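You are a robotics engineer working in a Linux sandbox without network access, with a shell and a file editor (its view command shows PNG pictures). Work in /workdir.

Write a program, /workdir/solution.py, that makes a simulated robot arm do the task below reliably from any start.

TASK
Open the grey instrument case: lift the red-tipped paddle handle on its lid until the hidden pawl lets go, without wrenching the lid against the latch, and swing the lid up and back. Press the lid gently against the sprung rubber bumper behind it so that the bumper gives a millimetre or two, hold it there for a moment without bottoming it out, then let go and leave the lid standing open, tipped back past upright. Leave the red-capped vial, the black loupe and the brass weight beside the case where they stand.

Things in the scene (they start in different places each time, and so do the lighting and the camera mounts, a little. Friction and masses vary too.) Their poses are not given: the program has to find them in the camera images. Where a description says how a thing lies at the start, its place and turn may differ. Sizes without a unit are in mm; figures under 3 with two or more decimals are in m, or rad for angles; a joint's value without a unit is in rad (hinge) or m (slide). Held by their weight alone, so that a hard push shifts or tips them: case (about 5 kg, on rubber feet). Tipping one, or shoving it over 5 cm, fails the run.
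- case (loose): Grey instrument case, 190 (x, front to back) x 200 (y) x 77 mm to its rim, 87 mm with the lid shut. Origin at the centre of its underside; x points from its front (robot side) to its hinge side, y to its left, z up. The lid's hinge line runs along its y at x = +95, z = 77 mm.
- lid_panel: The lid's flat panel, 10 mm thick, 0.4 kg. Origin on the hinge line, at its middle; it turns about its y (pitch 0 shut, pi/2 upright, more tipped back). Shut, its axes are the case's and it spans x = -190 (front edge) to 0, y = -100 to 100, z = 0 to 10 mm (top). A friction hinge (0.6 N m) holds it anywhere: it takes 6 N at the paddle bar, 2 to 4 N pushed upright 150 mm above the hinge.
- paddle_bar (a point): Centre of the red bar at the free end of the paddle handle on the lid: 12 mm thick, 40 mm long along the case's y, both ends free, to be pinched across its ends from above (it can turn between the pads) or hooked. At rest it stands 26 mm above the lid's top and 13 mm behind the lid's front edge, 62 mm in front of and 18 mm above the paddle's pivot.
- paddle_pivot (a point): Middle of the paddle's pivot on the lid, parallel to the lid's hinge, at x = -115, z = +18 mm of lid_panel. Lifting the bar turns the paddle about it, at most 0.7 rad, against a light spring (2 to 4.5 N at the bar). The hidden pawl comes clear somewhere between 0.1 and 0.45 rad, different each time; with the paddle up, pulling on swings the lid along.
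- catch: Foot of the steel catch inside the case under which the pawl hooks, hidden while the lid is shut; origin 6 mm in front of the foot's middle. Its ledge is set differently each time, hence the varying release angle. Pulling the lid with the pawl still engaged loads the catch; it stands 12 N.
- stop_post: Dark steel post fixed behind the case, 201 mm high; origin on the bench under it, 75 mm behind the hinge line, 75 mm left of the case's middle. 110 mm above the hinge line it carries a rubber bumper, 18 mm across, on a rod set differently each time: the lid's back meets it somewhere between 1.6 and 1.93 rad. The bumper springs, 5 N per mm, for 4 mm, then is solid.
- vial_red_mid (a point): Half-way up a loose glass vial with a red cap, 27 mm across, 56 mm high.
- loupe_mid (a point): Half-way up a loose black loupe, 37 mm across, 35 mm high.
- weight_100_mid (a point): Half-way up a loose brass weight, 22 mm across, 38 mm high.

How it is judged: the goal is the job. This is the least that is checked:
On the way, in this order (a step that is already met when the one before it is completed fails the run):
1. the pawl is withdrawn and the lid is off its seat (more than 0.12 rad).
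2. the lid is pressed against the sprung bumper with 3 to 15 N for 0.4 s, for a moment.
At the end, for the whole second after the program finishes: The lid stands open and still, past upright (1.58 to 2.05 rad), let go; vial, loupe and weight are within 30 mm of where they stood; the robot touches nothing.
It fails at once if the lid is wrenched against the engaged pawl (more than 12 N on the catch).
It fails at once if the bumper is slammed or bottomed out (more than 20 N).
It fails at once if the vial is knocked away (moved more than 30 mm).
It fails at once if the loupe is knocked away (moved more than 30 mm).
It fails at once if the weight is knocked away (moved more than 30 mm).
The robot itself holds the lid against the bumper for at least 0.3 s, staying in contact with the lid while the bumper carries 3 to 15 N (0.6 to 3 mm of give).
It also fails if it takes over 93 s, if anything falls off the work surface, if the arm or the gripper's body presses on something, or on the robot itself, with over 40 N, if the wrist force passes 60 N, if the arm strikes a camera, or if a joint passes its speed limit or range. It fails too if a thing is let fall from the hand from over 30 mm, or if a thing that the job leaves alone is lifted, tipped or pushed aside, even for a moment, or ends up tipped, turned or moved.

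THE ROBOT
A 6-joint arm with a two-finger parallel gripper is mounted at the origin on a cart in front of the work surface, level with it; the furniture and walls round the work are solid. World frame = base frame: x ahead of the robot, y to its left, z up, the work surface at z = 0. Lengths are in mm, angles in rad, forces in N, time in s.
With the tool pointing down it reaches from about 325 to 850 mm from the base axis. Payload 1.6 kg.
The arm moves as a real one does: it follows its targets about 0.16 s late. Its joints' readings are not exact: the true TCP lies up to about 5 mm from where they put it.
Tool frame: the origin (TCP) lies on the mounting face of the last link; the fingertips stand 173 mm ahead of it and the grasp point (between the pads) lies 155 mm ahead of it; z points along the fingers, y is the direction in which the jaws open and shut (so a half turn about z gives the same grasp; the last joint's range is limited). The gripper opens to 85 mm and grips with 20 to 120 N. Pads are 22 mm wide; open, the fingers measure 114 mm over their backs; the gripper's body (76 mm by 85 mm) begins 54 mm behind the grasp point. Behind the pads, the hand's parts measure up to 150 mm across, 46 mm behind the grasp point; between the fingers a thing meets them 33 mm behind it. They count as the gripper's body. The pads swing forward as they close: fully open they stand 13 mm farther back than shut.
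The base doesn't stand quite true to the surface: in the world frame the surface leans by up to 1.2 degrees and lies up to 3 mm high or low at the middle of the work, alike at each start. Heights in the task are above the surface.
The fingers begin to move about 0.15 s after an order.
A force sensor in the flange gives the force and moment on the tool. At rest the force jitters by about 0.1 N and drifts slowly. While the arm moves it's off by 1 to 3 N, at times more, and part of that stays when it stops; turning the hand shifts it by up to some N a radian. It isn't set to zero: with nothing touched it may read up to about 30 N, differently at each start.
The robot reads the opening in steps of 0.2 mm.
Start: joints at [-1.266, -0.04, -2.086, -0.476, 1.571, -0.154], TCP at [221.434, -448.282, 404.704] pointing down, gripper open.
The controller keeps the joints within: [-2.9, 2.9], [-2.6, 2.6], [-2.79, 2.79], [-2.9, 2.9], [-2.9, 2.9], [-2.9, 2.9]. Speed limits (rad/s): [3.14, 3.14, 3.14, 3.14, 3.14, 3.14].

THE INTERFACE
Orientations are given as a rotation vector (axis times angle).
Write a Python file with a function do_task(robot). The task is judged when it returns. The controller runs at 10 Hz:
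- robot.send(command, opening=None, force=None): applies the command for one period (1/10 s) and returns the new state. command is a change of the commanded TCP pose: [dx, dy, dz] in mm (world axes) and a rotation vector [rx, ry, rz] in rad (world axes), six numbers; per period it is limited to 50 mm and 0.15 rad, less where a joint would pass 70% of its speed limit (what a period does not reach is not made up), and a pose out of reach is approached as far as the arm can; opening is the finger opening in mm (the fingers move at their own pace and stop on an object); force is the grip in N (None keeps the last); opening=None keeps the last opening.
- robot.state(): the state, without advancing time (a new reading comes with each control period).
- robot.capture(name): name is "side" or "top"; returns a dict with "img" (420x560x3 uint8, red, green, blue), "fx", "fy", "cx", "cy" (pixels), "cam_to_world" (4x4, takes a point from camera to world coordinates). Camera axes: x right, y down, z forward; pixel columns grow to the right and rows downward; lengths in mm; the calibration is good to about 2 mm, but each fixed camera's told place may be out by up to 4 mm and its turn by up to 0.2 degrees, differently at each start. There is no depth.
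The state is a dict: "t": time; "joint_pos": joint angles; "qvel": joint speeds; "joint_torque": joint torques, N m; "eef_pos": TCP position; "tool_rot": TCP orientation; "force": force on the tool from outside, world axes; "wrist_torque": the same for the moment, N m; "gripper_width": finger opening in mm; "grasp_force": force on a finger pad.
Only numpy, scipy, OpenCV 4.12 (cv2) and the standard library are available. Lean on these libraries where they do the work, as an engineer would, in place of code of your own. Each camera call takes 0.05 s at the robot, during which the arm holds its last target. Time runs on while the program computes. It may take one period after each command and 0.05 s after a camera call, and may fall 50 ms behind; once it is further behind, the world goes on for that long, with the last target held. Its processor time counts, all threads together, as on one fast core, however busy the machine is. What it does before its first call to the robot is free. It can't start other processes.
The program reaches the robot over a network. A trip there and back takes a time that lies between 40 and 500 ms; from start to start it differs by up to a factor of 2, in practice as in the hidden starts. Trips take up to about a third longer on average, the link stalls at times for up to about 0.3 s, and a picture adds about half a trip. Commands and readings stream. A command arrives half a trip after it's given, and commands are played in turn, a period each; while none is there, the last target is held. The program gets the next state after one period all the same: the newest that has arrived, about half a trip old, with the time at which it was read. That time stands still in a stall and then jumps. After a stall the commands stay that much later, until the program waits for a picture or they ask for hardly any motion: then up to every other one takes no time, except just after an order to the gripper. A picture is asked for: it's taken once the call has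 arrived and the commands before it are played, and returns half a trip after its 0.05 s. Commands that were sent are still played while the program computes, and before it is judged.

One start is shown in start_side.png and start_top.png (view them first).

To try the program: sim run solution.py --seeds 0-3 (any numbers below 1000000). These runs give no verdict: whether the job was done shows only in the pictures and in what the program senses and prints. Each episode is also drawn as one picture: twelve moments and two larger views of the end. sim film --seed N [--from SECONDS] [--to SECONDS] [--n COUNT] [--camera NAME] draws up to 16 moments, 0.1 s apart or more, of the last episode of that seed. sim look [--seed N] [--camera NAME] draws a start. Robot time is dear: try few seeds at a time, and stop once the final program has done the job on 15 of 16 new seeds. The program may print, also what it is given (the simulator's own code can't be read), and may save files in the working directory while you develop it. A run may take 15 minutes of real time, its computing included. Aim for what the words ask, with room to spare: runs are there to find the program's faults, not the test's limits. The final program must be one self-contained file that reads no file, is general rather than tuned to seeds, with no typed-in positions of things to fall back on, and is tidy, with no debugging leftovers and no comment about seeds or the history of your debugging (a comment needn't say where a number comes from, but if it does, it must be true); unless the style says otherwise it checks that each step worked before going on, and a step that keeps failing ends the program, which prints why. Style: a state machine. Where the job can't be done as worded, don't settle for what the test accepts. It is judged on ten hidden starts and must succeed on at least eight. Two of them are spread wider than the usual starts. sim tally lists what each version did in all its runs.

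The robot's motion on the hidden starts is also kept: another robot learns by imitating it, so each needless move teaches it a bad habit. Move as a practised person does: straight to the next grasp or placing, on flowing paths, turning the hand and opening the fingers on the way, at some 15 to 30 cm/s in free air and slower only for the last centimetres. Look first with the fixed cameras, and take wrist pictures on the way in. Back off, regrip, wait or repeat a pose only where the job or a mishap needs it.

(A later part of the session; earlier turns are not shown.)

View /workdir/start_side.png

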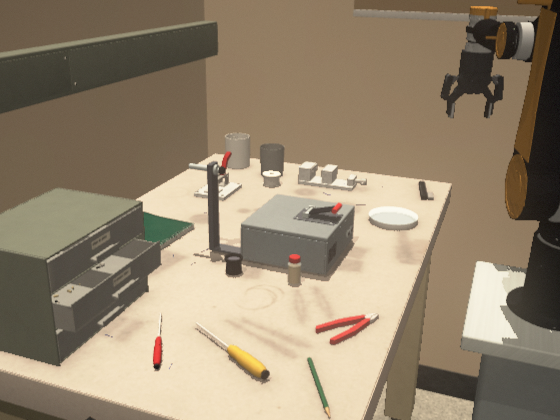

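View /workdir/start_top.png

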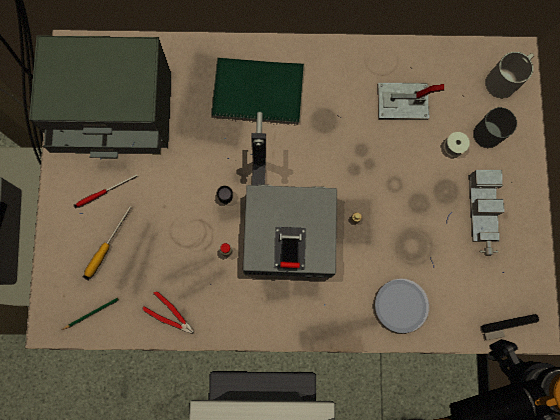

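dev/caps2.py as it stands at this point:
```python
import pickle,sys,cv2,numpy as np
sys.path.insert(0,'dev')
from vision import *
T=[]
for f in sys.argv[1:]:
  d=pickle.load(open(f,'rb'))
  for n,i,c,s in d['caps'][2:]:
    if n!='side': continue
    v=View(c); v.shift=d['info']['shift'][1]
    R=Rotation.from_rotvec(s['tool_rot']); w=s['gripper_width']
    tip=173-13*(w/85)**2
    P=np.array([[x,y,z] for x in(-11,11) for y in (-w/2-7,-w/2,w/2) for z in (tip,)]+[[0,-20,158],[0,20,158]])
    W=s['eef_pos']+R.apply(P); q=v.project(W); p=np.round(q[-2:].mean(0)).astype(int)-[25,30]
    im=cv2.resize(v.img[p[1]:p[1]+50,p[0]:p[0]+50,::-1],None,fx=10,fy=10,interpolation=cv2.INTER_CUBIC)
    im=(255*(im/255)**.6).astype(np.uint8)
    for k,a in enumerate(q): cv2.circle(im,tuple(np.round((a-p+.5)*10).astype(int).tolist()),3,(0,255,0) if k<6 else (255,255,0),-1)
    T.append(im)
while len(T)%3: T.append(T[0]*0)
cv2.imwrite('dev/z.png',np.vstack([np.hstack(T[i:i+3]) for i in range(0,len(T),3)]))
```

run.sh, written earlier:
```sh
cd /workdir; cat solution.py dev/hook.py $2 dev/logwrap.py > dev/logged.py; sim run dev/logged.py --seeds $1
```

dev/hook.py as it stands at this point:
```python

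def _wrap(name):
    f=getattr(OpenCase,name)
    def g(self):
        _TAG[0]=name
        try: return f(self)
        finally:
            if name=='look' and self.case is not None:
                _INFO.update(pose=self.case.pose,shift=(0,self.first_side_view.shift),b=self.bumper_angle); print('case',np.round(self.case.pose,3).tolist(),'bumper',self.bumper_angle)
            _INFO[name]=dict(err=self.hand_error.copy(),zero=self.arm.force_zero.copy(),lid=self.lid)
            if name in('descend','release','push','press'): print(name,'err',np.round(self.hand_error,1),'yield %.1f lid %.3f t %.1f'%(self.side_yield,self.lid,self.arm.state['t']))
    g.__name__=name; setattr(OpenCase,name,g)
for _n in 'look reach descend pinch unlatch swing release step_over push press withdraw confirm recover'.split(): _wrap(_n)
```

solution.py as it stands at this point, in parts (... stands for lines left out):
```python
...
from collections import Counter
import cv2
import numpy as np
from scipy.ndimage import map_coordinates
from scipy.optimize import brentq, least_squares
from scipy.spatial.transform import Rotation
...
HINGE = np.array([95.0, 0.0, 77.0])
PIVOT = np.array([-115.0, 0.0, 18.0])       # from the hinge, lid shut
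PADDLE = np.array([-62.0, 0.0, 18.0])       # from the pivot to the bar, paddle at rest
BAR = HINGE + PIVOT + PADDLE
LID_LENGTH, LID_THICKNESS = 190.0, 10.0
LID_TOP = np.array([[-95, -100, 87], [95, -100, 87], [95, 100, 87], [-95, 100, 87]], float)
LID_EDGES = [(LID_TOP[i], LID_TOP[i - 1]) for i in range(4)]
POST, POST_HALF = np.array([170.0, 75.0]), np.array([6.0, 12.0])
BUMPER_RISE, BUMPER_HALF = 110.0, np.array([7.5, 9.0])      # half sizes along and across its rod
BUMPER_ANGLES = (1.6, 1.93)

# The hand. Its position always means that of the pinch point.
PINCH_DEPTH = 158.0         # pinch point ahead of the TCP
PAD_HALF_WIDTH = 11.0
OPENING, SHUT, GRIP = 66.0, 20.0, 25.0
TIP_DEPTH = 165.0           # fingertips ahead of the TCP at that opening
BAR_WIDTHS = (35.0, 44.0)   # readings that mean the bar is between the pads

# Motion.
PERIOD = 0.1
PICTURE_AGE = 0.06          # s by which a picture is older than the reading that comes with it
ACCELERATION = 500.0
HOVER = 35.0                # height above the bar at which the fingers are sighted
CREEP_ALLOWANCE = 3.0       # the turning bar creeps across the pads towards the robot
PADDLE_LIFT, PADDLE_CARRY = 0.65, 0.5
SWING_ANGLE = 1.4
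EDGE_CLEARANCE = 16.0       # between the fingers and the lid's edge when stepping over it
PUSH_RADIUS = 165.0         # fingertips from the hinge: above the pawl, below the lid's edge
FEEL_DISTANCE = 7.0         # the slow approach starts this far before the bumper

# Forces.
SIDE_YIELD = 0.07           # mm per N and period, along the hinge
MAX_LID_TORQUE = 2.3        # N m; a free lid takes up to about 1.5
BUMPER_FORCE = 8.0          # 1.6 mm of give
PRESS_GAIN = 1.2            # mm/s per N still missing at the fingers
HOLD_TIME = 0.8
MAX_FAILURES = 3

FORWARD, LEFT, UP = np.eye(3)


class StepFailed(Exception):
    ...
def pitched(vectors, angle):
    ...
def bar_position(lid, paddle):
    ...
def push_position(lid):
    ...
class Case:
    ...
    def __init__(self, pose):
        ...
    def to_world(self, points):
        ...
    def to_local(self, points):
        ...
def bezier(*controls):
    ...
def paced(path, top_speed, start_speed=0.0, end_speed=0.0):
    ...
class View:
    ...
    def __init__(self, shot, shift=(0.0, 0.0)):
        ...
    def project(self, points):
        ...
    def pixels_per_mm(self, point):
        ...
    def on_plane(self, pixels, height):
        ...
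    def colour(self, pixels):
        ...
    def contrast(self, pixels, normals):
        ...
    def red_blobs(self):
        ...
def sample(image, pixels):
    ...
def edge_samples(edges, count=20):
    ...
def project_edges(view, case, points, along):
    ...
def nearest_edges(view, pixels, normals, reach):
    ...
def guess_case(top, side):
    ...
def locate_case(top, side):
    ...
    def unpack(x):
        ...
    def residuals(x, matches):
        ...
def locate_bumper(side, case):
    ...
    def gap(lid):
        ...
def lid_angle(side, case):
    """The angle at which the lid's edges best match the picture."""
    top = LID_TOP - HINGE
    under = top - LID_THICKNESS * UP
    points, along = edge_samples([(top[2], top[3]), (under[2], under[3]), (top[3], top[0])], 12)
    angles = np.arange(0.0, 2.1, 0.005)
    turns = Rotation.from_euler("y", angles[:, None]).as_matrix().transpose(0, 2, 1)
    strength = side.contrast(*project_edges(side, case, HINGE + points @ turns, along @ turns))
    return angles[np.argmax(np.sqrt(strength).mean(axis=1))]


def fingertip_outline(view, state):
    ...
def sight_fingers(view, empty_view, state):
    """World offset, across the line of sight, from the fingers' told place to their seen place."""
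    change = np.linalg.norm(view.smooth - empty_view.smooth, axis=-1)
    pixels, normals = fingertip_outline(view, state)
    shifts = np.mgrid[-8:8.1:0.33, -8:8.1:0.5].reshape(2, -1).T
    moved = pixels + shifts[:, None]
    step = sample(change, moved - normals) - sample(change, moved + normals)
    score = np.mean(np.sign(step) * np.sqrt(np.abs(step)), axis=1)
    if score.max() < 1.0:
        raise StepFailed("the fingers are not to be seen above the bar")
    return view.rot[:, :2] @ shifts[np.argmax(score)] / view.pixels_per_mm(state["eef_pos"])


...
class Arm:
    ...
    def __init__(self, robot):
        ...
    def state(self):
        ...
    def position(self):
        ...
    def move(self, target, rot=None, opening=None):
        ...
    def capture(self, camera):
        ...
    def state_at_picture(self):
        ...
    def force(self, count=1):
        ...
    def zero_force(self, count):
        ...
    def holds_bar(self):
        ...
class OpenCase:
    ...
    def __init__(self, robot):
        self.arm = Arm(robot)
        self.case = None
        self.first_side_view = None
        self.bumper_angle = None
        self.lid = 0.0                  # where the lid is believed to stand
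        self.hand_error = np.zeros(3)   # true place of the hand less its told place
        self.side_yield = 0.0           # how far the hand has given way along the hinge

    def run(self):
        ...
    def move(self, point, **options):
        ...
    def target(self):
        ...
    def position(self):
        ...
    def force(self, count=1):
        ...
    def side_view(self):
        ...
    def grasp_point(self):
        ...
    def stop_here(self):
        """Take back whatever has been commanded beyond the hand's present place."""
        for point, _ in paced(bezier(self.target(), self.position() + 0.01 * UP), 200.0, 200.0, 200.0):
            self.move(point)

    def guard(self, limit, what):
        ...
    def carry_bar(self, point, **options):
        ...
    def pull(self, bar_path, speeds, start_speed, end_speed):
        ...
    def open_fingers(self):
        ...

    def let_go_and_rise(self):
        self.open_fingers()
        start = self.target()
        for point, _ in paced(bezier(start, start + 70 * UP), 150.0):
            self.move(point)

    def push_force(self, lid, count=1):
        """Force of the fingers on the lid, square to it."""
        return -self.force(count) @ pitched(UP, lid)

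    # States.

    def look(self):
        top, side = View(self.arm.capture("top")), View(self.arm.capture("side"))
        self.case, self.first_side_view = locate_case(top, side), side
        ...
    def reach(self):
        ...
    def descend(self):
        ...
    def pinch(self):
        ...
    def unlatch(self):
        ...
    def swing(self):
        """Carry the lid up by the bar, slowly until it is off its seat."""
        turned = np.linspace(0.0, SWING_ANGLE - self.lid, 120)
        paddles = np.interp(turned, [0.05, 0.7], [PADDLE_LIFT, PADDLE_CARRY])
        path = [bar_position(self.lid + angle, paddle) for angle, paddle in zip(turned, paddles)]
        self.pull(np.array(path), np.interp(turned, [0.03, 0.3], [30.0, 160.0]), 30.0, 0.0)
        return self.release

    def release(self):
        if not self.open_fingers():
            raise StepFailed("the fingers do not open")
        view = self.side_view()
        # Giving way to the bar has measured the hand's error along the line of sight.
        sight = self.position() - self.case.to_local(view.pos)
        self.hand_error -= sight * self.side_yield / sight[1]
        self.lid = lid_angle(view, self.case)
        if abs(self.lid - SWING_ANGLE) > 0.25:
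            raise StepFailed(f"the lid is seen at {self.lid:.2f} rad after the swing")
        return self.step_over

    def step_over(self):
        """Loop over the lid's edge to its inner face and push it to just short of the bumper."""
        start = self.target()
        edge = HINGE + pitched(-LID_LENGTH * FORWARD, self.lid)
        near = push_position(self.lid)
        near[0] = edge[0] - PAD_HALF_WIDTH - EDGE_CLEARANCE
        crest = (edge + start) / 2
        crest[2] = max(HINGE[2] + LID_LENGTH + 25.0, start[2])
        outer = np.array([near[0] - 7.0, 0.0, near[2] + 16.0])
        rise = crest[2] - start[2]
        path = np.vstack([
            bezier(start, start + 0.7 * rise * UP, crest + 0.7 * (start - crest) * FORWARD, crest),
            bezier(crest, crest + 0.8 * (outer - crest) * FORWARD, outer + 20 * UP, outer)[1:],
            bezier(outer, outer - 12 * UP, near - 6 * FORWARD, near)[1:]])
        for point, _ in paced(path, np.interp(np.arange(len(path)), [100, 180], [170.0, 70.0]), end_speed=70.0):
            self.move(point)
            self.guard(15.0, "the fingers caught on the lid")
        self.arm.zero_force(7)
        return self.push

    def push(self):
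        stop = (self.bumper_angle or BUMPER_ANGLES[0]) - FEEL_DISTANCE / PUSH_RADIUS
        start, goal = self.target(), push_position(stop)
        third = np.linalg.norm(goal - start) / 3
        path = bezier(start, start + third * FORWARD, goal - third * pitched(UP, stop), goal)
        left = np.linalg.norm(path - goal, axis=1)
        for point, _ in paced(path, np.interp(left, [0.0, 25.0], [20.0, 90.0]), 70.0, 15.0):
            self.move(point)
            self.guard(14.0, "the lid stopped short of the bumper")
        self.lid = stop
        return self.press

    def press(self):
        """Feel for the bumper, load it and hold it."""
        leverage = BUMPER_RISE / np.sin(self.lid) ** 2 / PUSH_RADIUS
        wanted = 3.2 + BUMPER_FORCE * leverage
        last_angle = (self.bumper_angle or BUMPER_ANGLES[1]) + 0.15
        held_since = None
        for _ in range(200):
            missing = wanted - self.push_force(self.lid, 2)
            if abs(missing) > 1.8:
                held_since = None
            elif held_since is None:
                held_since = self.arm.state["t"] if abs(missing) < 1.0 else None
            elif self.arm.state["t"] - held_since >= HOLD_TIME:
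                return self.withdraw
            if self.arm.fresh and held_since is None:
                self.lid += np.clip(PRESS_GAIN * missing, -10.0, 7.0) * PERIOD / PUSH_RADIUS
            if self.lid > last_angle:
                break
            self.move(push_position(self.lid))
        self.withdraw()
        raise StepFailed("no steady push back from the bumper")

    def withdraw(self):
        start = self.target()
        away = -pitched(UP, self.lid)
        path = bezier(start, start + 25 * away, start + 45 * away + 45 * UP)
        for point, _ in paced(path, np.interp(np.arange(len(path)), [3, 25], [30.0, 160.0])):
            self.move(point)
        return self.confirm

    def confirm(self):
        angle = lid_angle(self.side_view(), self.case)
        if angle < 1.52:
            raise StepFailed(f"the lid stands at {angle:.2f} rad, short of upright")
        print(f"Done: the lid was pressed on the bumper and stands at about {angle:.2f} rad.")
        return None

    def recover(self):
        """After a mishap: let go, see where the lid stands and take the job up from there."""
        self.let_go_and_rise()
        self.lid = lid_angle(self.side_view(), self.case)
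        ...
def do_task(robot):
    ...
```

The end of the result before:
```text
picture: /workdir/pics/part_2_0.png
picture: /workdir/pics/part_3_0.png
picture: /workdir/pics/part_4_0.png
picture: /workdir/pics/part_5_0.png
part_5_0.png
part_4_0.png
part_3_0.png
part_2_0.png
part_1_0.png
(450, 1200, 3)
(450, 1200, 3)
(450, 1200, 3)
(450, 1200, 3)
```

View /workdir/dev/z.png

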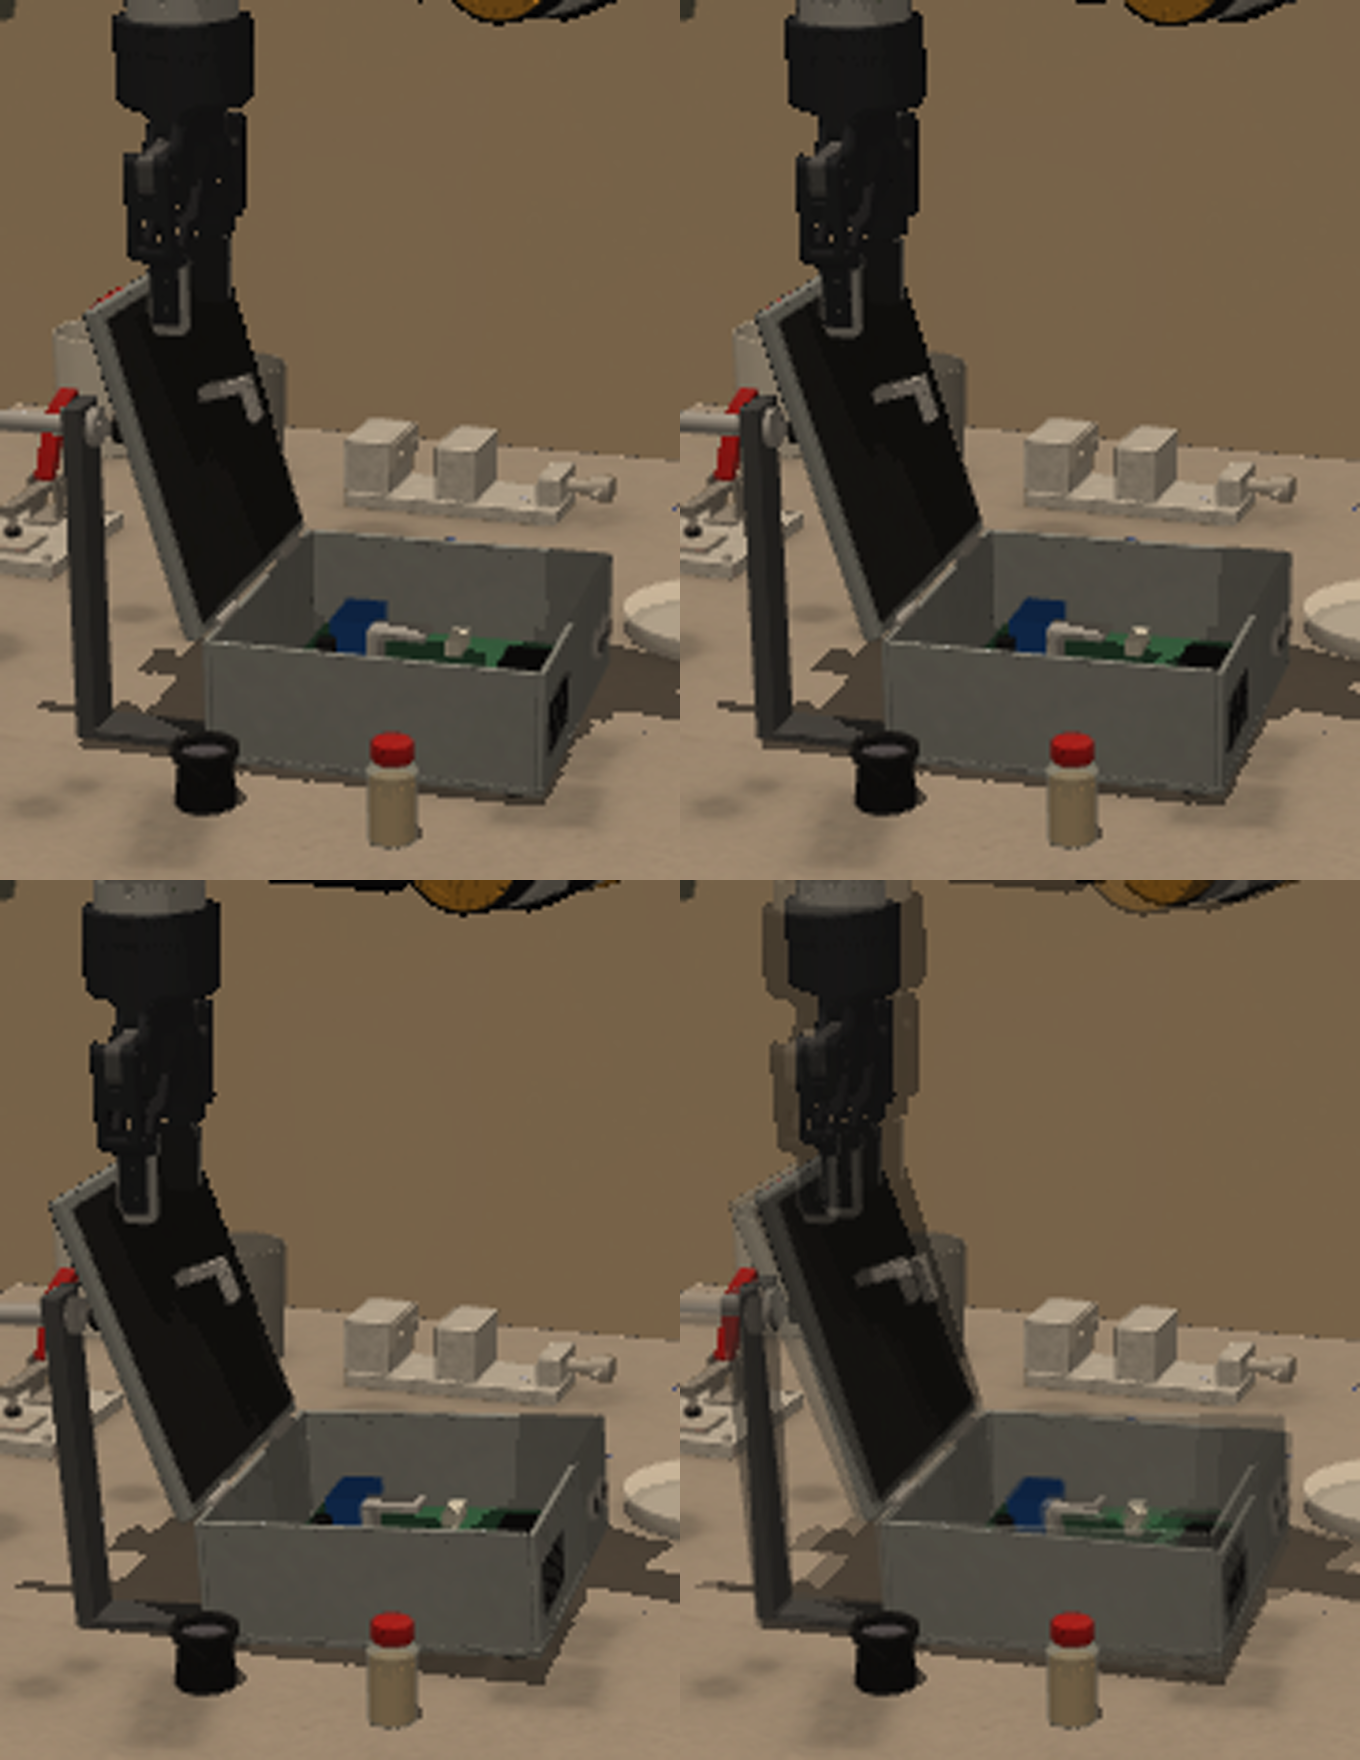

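```bash
cd /workdir; python3 - <<'E'
s=open('solution.py').read()
def rep(a,b):
    global s
    assert s.count(a)==1,a
    s=s.replace(a,b)
rep("PUSH_RADIUS = 165.0         # fingertips from the hinge: above the pawl, below the lid's edge","PUSH_RADIUS = 176.0         # fingertips from the hinge: the higher, the less the case is tipped")
rep('''BUMPER_FORCE = 8.0          # 1.6 mm of give
PRESS_GAIN = 1.2            # mm/s per N still missing at the fingers
''','''MAX_LID_DRAG = 4.5          # finger force that hinge friction alone can take
TOUCH_LOAD, LEAST_LOAD, AIMED_LOAD = 1.8, 3.5, 7.5      # on the bumper, which gives 0.2 mm per N
PRESS_TRAVEL = 2.7          # finger travel past the touch; more would only rock the case back
PRESS_STIFFNESS = 2.2       # N on the bumper per mm of finger travel
PRESS_GAIN = 0.17           # share of the missing travel made up in a period
''')
a=s.index("    def press(self):"); b=s.index("    def withdraw(self):")
s=s[:a]+'''    def press(self):
        """Feel for the bumper and load it: the load shows as a rise over the hinge's friction."""
        leverage = PUSH_RADIUS * np.sin(self.lid) / BUMPER_RISE
        last_angle = (self.bumper_angle or BUMPER_ANGLES[1]) + 0.1
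        drags = [min(self.push_force(5), MAX_LID_DRAG)] * 4
        untouched_at = self.position()
        for _ in range(200):
            if self.arm.fresh:
                self.drag = np.median(drags[-12:])
                load = (self.push_force() - self.drag) * leverage
                if load < TOUCH_LOAD:
                    untouched_at = self.position()
                    drags.append(self.push_force())
                travel = (self.position() - untouched_at) @ pitched(UP, self.lid)
                missing = min(PRESS_TRAVEL - travel, (AIMED_LOAD - load) / PRESS_STIFFNESS)
                if missing < 0.3:
                    if self.bumper_load(3) > LEAST_LOAD:
                        return self.hold
                    drags.append(self.push_force())
                    missing = 1.0
                self.lid += PRESS_GAIN * missing / PUSH_RADIUS
            if self.lid > last_angle:
                break
            self.move(push_position(self.lid))
        raise StepFailed("the bumper does not push back")

    def hold(self):
        for _ in range(round(HOLD_TIME / PERIOD)):
            self.move(push_position(self.lid))
        load = self.bumper_load(5)
        if load < LEAST_LOAD - 0.5:
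            raise StepFailed(f"the load on the bumper fell to {load:.1f} N")
        print(f"Held the lid on the bumper with about {load:.1f} N.")
        return self.withdraw

'''+s[b:]
rep('''        leverage = PUSH_RADIUS * np.sin(self.lid) / BUMPER_RISE
''','')
rep("load = (self.push_force() - self.drag) * leverage","load = self.bumper_load()")
rep('''    def push_force(self, lid, count=1):
        """Force of the fingers on the lid, square to it."""
        return -self.force(count) @ pitched(UP, lid)
''','''    def push_force(self, count=1):
        """Force of the fingers on the lid, square to it."""
        return -self.force(count) @ pitched(UP, self.lid)

    def bumper_load(self, count=1):
        return (self.push_force(count) - self.drag) * PUSH_RADIUS * np.sin(self.lid) / BUMPER_RISE
''')
rep("        self.side_yield = 0.0           #","        self.drag = 0.0                 # finger force that the hinge's friction takes\n        self.side_yield = 0.0           #")
rep("Done: the lid was pressed on the bumper and stands at about","Done: the lid stands open at about")
open('solution.py','w').write(s)
E
sed -i "s/press withdraw/press hold withdraw/; s/lid=self.lid)/lid=self.lid,drag=self.drag)/" dev/hook.py
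cat > dev/plot.py <<'E'
import pickle,sys,numpy as np,cv2
from scipy.spatial.transform import Rotation as Ro
T=[]
for f in sys.argv[1:]:
    d=pickle.load(open(f,'rb'));I=d['info'];R=Ro.from_euler('xyz',I['pose'][3:]).as_matrix(); o=I['pose'][:3]
    P=np.array([(s['eef_pos']+Ro.from_rotvec(s['tool_rot']).apply([0,0,158.])-o)@R for c,s,t in d['log']]);tag=np.array([t for c,s,t in d['log']])
    Fw=np.array([s['force'] for c,s,t in d['log']]); F=(Fw-I['descend']['zero'])@R; M=np.cross(P-[95,0,77],-F)[:,1]/1000
    u=tag=='unlatch'; sw=tag=='swing'; ts=np.array([s['t'] for c,s,t in d['log']])
    msg='%s Munl %.2f Msw %.2f Fy %.1f Fmax %.1f maxgap %.2f'%(f,M[u].max(),M[sw].max(),np.abs(F[:,1][u|(tag=='pinch')]).max(),np.linalg.norm(F[u|sw],axis=1).max(),np.diff(ts).max())
    if 'press' in I:
        th=I['press']['lid']; n=np.array([np.sin(th),0,np.cos(th)]); f_=-((Fw-I['press']['zero'])@R)@n
        b=I['b'] or 1.6; ref=np.array([95-176*np.cos(b)-11,0,77+176*np.sin(b)+7]); s_=(P+I['press']['err']-ref)@n
        im=np.full((300,450,3),255,np.uint8)
        for x in range(-15,15): cv2.line(im,((x+15)*15,0),((x+15)*15,300),(225,)*3 if x%5 else (150,)*3)
        for y in range(12): cv2.line(im,(0,300-y*25),(450,300-y*25),(225,)*3 if y%5 else (150,)*3)
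        for k,col in(('push',(0,160,0)),('press',(255,0,0)),('hold',(0,0,255)),('withdraw',(0,200,255))):
            for a,c in zip(s_[tag==k],f_[tag==k]): cv2.circle(im,(int((a+15)*15),int(300-c*25)),2,col,-1)
        cv2.putText(im,f[8:]+' %.2f'%b,(5,15),0,.5,(0,0,0)); T.append(im)
        msg+=' drag %.1f hold %.1f npress %d s_end %.1f'%(I['press']['drag'],np.mean(f_[tag=='hold']),(tag=='press').sum(),s_[tag=='hold'][-1] if (tag=='hold').any() else 0)
    print(msg)
while len(T)%4: T.append(T[0]*0)
cv2.imwrite('dev/p.png',np.vstack([np.hstack(T[i:i+4]) for i in range(0,len(T),4)]))
E
rm dev/log_*; sh dev/run.sh 0-3; python3 dev/plot.py $(ls -tr dev/log_*); python3 dev/caps2.py $(ls -tr dev/log_*)
```

View /workdir/dev/p.png

```text
seed 0: ran (16.39 s, 0.06 s of it while the program computed)
  peaks (forces smoothed over 0.04 s; joint_speed as a share of its limit): {'wrist_N': 10.47, 'joint_speed': 0.22}
  printed:
    case [503.778, -117.987, 0.781, -0.026, 0.011, 0.054] bumper 1.8430293078557185
    descend err [5.  0.3 3. ] yield 0.0 lid 0.000 t 3.3
    release err [2.6 7.  4.8] yield -6.7 lid 1.295 t 7.5
    push err [2.6 7.  4.8] yield -6.7 lid 1.803 t 10.4
    press err [2.6 7.  4.8] yield -6.7 lid 1.868 t 13.3
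    Held the lid on the bumper with about 5.5 N.
    Done: the lid stands open at about 1.84 rad.
    /workdir/dev/log_5504.pkl
seed 1: ran (15.36 s, 0.05 s of it while the program computed)
  peaks (forces smoothed over 0.04 s; joint_speed as a share of its limit): {'wrist_N': 12.59, 'joint_speed': 0.31}
  printed:
    case [526.278, -89.635, -1.9, 0.0, 0.015, 0.152] bumper 1.7176752589363258
    descend err [ 0.3 -1.1  2.9] yield 0.0 lid 0.000 t 3.4
    release err [-0.8  3.1  4. ] yield -4.2 lid 1.340 t 7.4
    push err [-0.8  3.1  4. ] yield -4.2 lid 1.678 t 9.9
    press err [-0.8  3.1  4. ] yield -4.2 lid 1.730 t 12.3
    Held the lid on the bumper with about 6.7 N.
    Done: the lid stands open at about 1.73 rad.
    /workdir/dev/log_83563.pkl
seed 2: ran (15.42 s)
  peaks (forces smoothed over 0.04 s; joint_speed as a share of its limit): {'wrist_N': 10.76, 'joint_speed': 0.28}
  printed:
    case [495.37, -107.814, -0.187, -0.014, 0.005, 0.111] bumper 1.8023108389952291
    descend err [ 4.6 -1.6  6.7] yield 0.0 lid 0.000 t 3.5
    release err [2.9 4.8 8.5] yield -6.4 lid 1.370 t 7.7
    push err [2.9 4.8 8.5] yield -6.4 lid 1.763 t 10.2
    press err [2.9 4.8 8.5] yield -6.4 lid 1.809 t 12.3
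    Held the lid on the bumper with about 5.7 N.
    Done: the lid stands open at about 1.79 rad.
    /workdir/dev/log_75922.pkl
seed 3: ran (15.31 s)
  peaks (forces smoothed over 0.04 s; joint_speed as a share of its limit): {'wrist_N': 10.92, 'joint_speed': 0.24}
  printed:
    case [506.796, -24.209, -0.242, -0.007, 0.008, -0.215] bumper 1.7349169292632283
    descend err [ 1.8 -0.   2.6] yield 0.0 lid 0.000 t 3.5
    release err [-0.4  3.   3.6] yield -3.1 lid 1.325 t 7.5
    push err [-0.4  3.   3.6] yield -3.1 lid 1.695 t 10.1
    press err [-0.4  3.   3.6] yield -3.1 lid 1.740 t 12.2
    Held the lid on the bumper with about 6.2 N.
    Done: the lid stands open at about 1.69 rad.
    /workdir/dev/log_58716.pkl
seed 0 drawn, picture: /workdir/pics/film_17_0.png
seed 1 drawn, picture: /workdir/pics/film_17_1.png
seed 2 drawn, picture: /workdir/pics/film_17_2.png
seed 3 drawn, picture: /workdir/pics/film_17_3.png
4 run
dev/log_58716.pkl Munl 1.29 Msw 1.64 Fy 4.4 Fmax 11.0 maxgap 0.24 drag 3.4 hold 7.3 npress 21 s_end 1.9
dev/log_83563.pkl Munl 1.14 Msw 1.53 Fy 18.0 Fmax 12.9 maxgap 0.24 drag 3.1 hold 7.3 npress 24 s_end 3.2
dev/log_5504.pkl Munl 1.44 Msw 1.50 Fy 9.6 Fmax 12.4 maxgap 0.27 drag 3.1 hold 6.8 npress 29 s_end 5.2
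dev/log_75922.pkl Munl 1.26 Msw 1.47 Fy 9.2 Fmax 10.9 maxgap 0.31 drag 3.2 hold 6.9 npress 21 s_end 2.1
```

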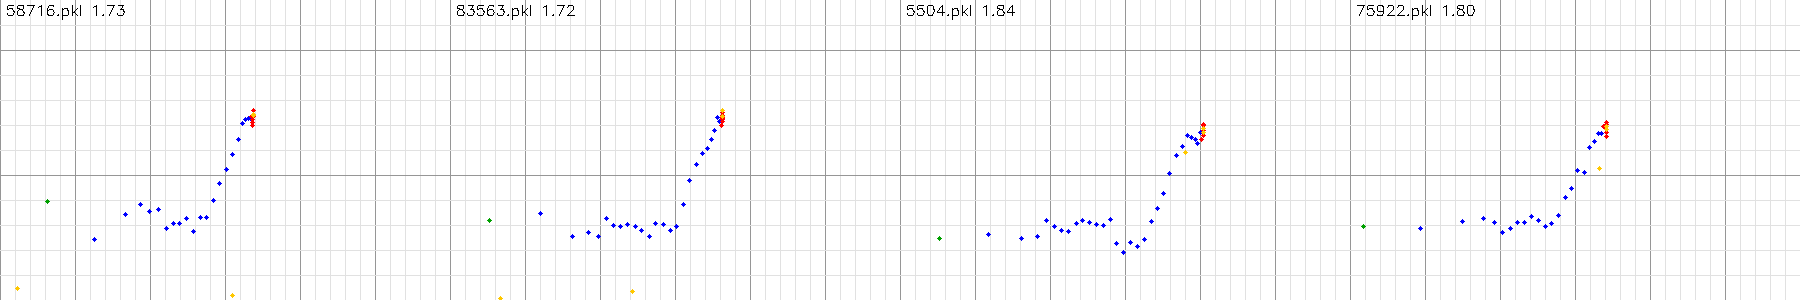

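```bash
cd /workdir; cat > dev/chk.py <<'E'
import pickle,sys
sys.path.insert(0,'.')
from solution import *
import solution,time
np.set_printoptions(suppress=True,precision=1)
T=[]
for f in sys.argv[1:]:
    d=pickle.load(open(f,'rb'));I=d['info'];c=Case(I['pose']);sh=I['shift'][1]
    V=[(View(k,sh),s) for n,i,k,s in d['caps'] if n=='side']
    P=np.array([c.to_local(s['eef_pos']+Rotation.from_rotvec(s['tool_rot']).apply([0,0,158.])) for _,s,t in d['log']]);tag=np.array([t for _,s,t in d['log']])
    F=(np.array([s['force'] for _,s,t in d['log']])-I['push']['zero'])@c.rot
    k=np.where((tag=='push')&(F[:,0]<-2.7))[0][0]; j=np.where((tag=='step_over')|(tag=='push'))[0]; j=j[np.argmin(np.abs(P[j,2]+I['push']['err'][2]-7-263)+1000*(P[j,0]>50))]
    lid=I['release']['lid']
    print(f,'first',I['descend']['err'],'static',sight_fingers(V[2][0],V[0][0],V[2][1])@c.rot,'x at edge height %.0f, touch between %.0f %.0f, predicted %.0f'%(P[j,0],P[k-1,0],P[k,0],95-190*np.cos(lid)-11-I['push']['err'][0]))
    for v,s in V[2:4]:
        a=lid_angle(v,c); pts=np.vstack([HINGE+pitched(edge_samples(LID_EDGES,5)[0]-HINGE-z*UP,a) for z in(0,10)])
        p=np.round(v.project(c.to_world(np.array([95,0,170.])))).astype(int)-75
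        im=cv2.resize(v.img[p[1]:p[1]+150,p[0]:p[0]+150,::-1],None,fx=3,fy=3,interpolation=cv2.INTER_CUBIC)
        for q in v.project(c.to_world(pts)): cv2.circle(im,tuple(np.round((q-p+.5)*3-.5).astype(int).tolist()),1,(0,255,0),-1)
        T.append(im)
while len(T)%4: T.append(T[0]*0)
cv2.imwrite('dev/y.png',np.vstack([np.hstack(T[i:i+4]) for i in range(0,len(T),4)]))
E
python3 dev/chk.py $(ls -tr dev/log_*)
```

View /workdir/dev/y.png

View /workdir/dev/z.png

```text
dev/log_58716.pkl first [ 1.8 -0.   2.6] static [ 3.8 -0.2  5.6] x at edge height 18, touch between 41 50, predicted 38
dev/log_83563.pkl first [ 0.3 -1.1  2.9] static [ 0.   0.8 -1.9] x at edge height 21, touch between 34 44, predicted 41
dev/log_5504.pkl first [5.  0.3 3. ] static [ 3.3  1.8 -1.9] x at edge height 10, touch between 30 39, predicted 30
dev/log_75922.pkl first [ 4.6 -1.6  6.7] static [4.9 0.8 1.1] x at edge height 24, touch between 42 52, predicted 43
```

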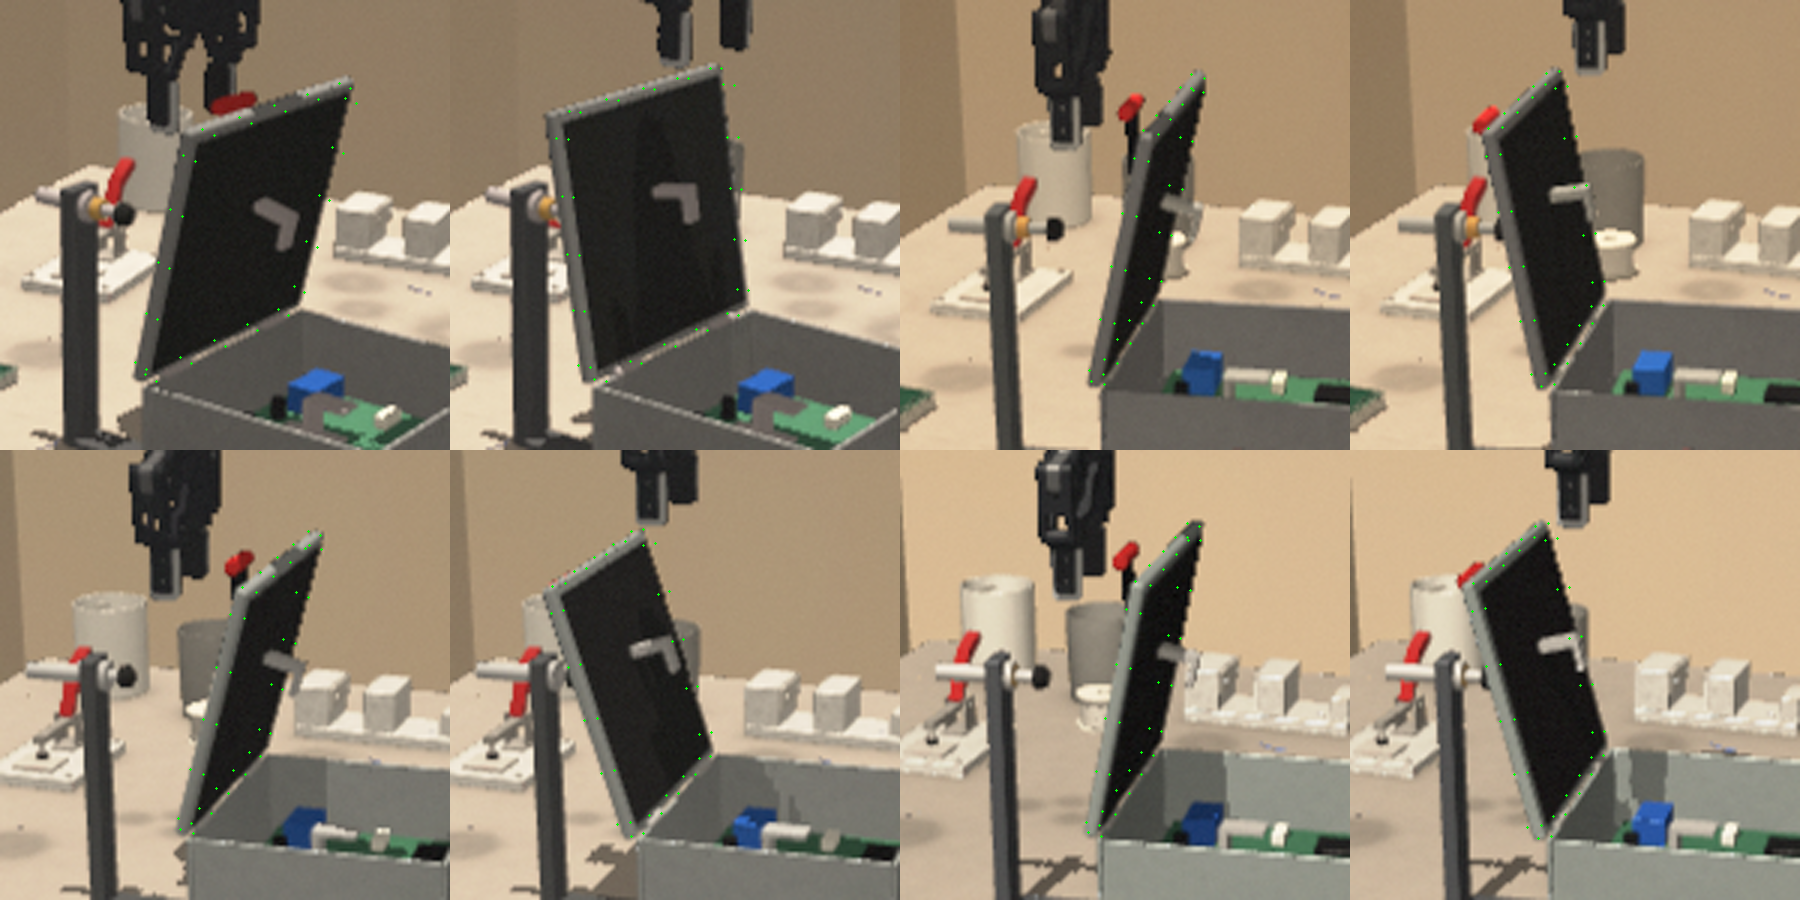

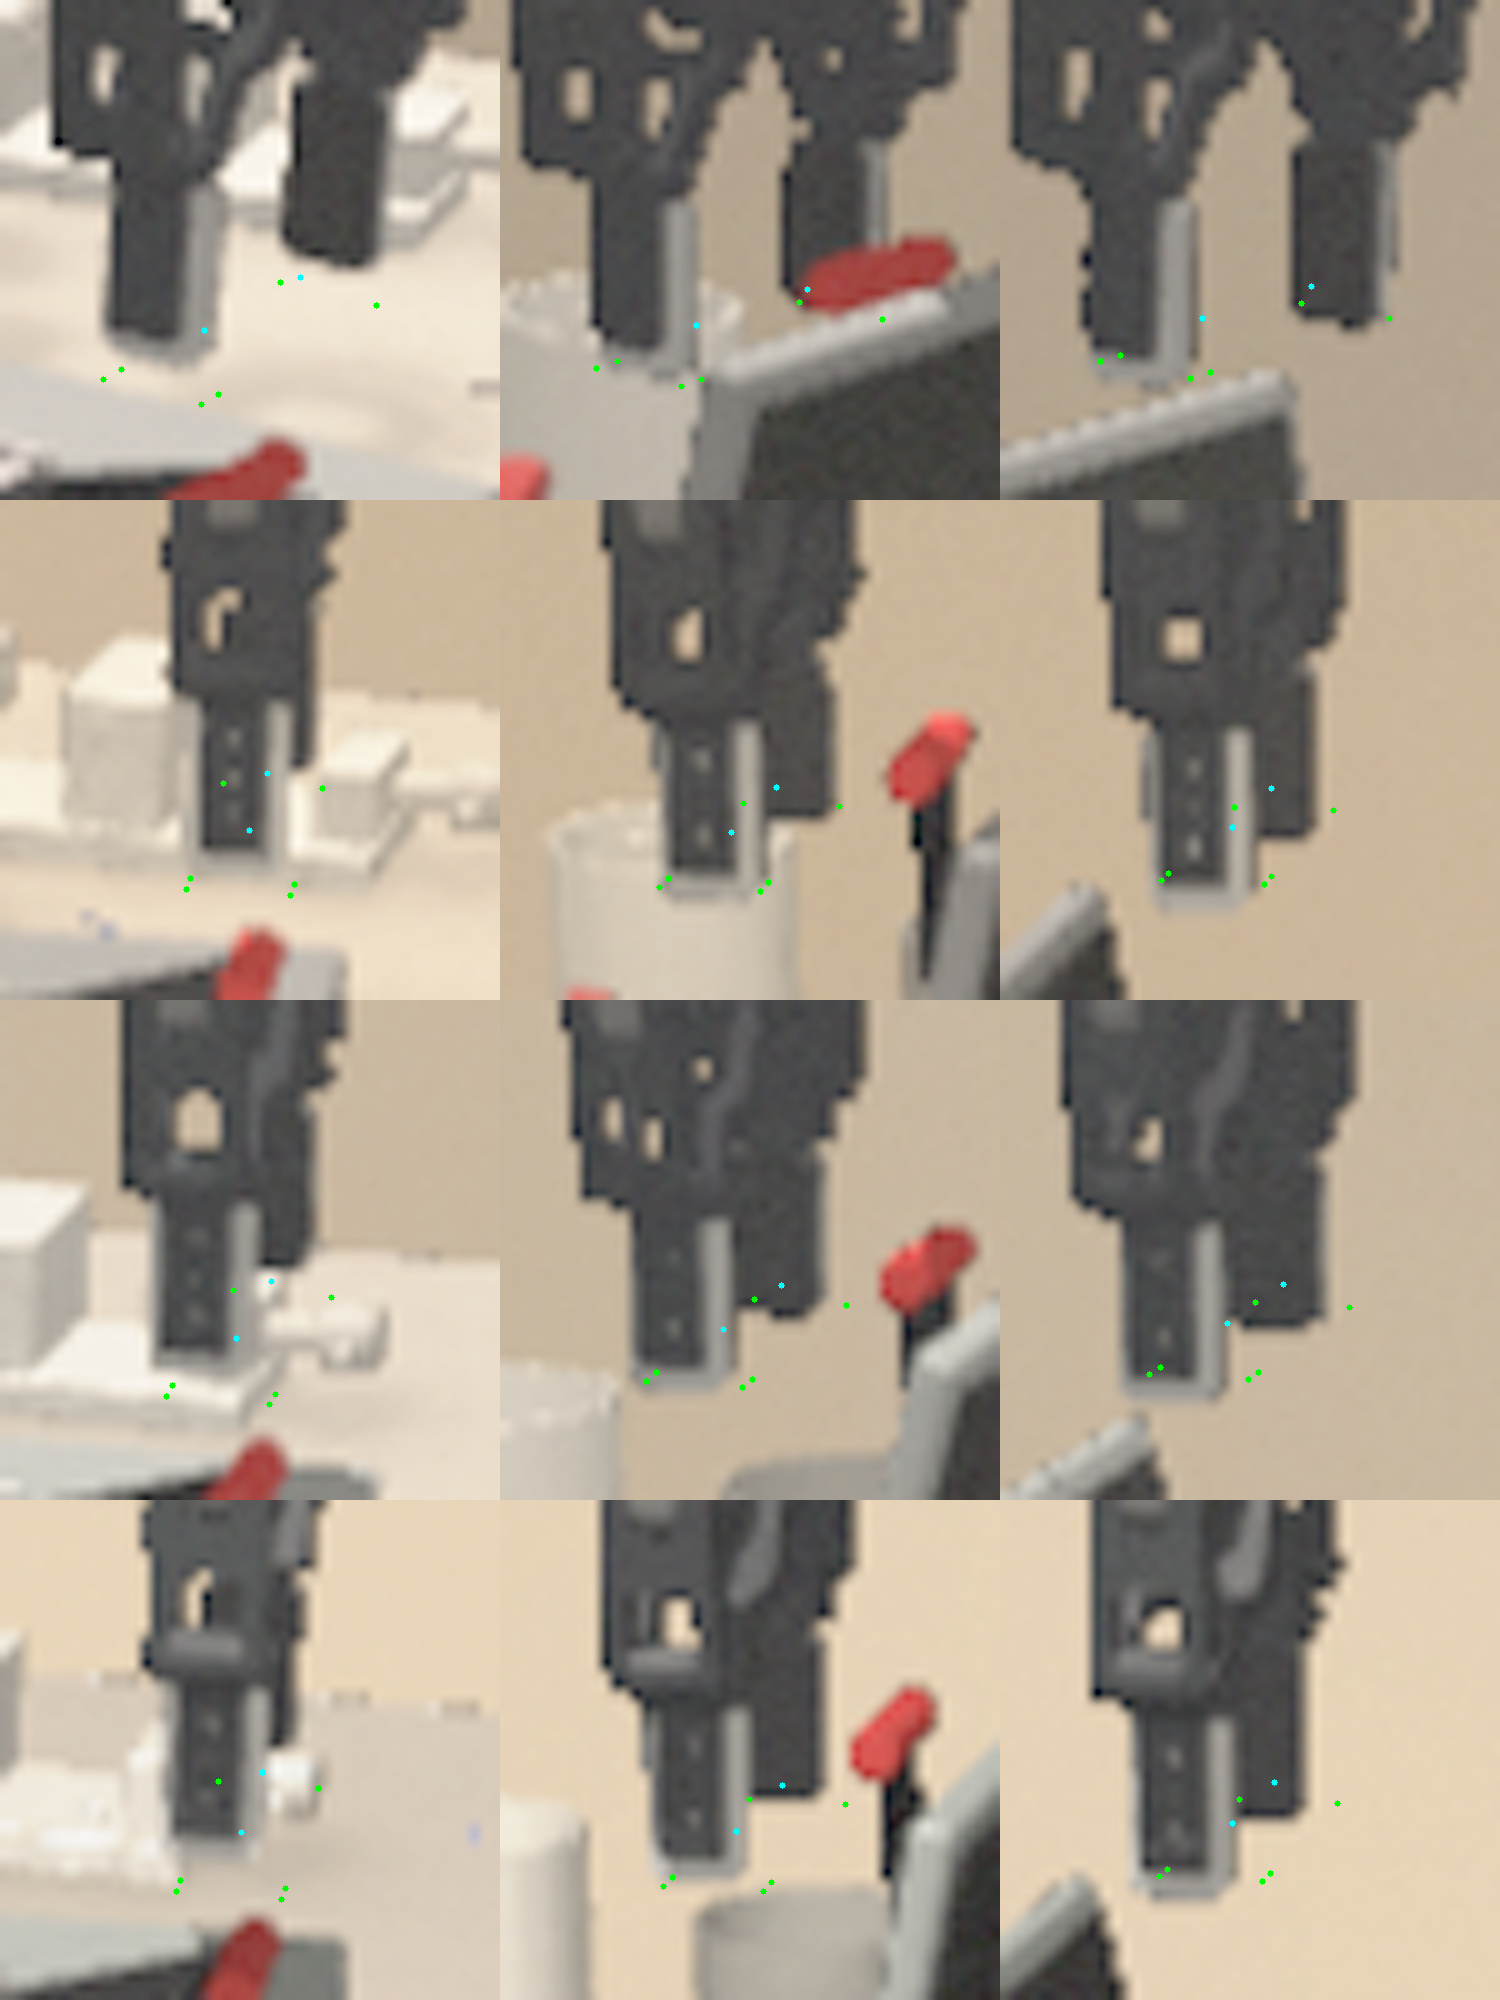

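```bash
cd /workdir; python3 - <<'E'
s=open('solution.py').read()
def rep(a,b):
    global s
    assert s.count(a)==1,a
    s=s.replace(a,b)
rep("PICTURE_AGE = 0.06 ","PICTURE_AGE = 0.1  ")
rep("PINCH_DEPTH = 158.0","PINCH_DEPTH = 155.0")
rep("PUSH_RADIUS = 176.0","PUSH_RADIUS = 174.0")
rep("MAX_LID_DRAG = 4.5          #","LID_DRAG = (1.8, 4.8)       #")
rep("drags = [min(self.push_force(5), MAX_LID_DRAG)] * 4","drags = [self.push_force(5)] * 4")
rep("self.drag = np.median(drags[-12:])","self.drag = np.clip(np.median(drags[-12:]), *LID_DRAG)")
rep("stop = (self.bumper_angle or BUMPER_ANGLES[0]) - FEEL","stop = max(self.bumper_angle or BUMPER_ANGLES[0], self.lid) - FEEL")
rep('''        for point, _ in paced(bezier(self.target(), self.position() + 0.01 * UP), 200.0, 200.0, 200.0):
''','''        for point in np.linspace(self.target(), self.position(), 3)[1:]:
''')
rep('''    points, along = edge_samples([(top[2], top[3]), (under[2], under[3]), (top[3], top[0])], 12)
''','''    edges = [(face[i], face[i - 1]) for face in (top, under) for i in (0, 1, 3)]
    points, along = edge_samples(edges, 10)
''')
rep('''    def push(self):
''','''    def push(self):
        """Push the lid back to just short of the bumper."""
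''')
rep("Loop over the lid's edge to its inner face and push it to just short of the bumper.","Loop over the lid's edge to the front of its inner face.")
rep('''    def release(self):
''','''    def release(self):
        """Let go of the bar and see where the lid has come to stand."""
''')
open('solution.py','w').write(s)
E
python3 - <<'E'
import pickle,sys,glob,time
src=open('solution.py').read().replace("    if score.max() < 1.0:","    print('  score %.2f'%score.max())\n    if False:")
exec(src)
for f in sorted(glob.glob('dev/cap_*')):
    d=pickle.load(open(f,'rb')); top,side=View(d['top']),View(d['side']); c=locate_case(top,side); print(lid_angle(side,c),end=' ')
for f in glob.glob('dev/log_*'):
    d=pickle.load(open(f,'rb'));I=d['info'];c=Case(I['pose']);sh=I['shift'][1]
    V=[(View(k,sh),s) for n,i,k,s in d['caps'] if n=='side']
    t=time.process_time()
    print(f,[lid_angle(v,c) for v,s in V],I['release']['lid'],I['b'],(time.process_time()-t)/4)
    sight_fingers(V[1][0],V[0][0],V[1][1]); sight_fingers(V[3][0],V[0][0],V[1][1])
E
sed -i 's/158/155/g; s/176/174/g; s/(b)+7/(b)+10/' dev/plot.py dev/show.py dev/chk.py; sed -i 's/\]-7-263/]-10-263/' dev/chk.py
cat > dev/fault.py <<'E'

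_n={'pinch':0,'carry':0,'hold':0}
_cb=OpenCase.carry_bar
def _carry(self,point,**o):
    if _TAG[0]=='swing':
        _n['carry']+=1
        if _n['carry']==9: o['opening']=60
    _cb(self,point,**o)
OpenCase.carry_bar=_carry
_h=OpenCase.hold
def hold(self):
    _n['hold']+=1
    if _n['hold']==1: raise StepFailed('injected')
    return _h(self)
OpenCase.hold=hold
E
rm dev/log_*; sh dev/run.sh 7 dev/fault.py
```

```text
0.0 0.0 0.0 0.0 0.0 0.0 0.005 0.005 dev/log_5504.pkl [np.float64(0.0), np.float64(0.31), np.float64(1.295), np.float64(1.825)] 1.295 1.8430293078557185 0.006757910249999999
  score 2.21
  score 0.21
dev/log_83563.pkl [np.float64(0.005), np.float64(0.36), np.float64(1.335), np.float64(1.735)] 1.34 1.7176752589363258 0.006985782999999968
  score 2.02
  score 0.41
dev/log_58716.pkl [np.float64(0.0), np.float64(0.0), np.float64(1.355), np.float64(1.69)] 1.325 1.7349169292632283 0.0069233302499999705
  score 2.62
  score 0.30
dev/log_75922.pkl [np.float64(0.005), np.float64(0.0), np.float64(1.37), np.float64(1.815)] 1.37 1.8023108389952291 0.006971697999999971
  score 2.02
  score 0.37
seed 7: ran (24.97 s)
  peaks (forces smoothed over 0.04 s; joint_speed as a share of its limit): {'wrist_N': 19.32, 'joint_speed': 0.23}
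  printed:
    case [540.689, 87.463, 4.257, -0.006, 0.015, 0.136] bumper 1.8390090861631712
    descend err [ 1.1 -1.   3.3] yield 0.0 lid 0.000 t 3.9
    swing: the bar slipped out of the fingers
    descend err [-0.7 -1.1  2.5] yield -4.1 lid 0.390 t 9.4
    release err [-1.8  1.8  3.3] yield -2.9 lid 1.305 t 13.0
    push err [-1.8  1.8  3.3] yield -2.9 lid 1.799 t 15.8
    press err [-1.8  1.8  3.3] yield -2.9 lid 1.854 t 18.2
    hold: injected
    push err [-1.8  1.8  3.3] yield -2.9 lid 1.820 t 20.5
    press err [-1.8  1.8  3.3] yield -2.9 lid 1.855 t 21.9
    Held the lid on the bumper with about 6.8 N.
    Done: the lid stands open at about 1.86 rad.
    /workdir/dev/log_24359.pkl
seed 7 drawn, picture: /workdir/pics/film_18_7.png
1 run
```

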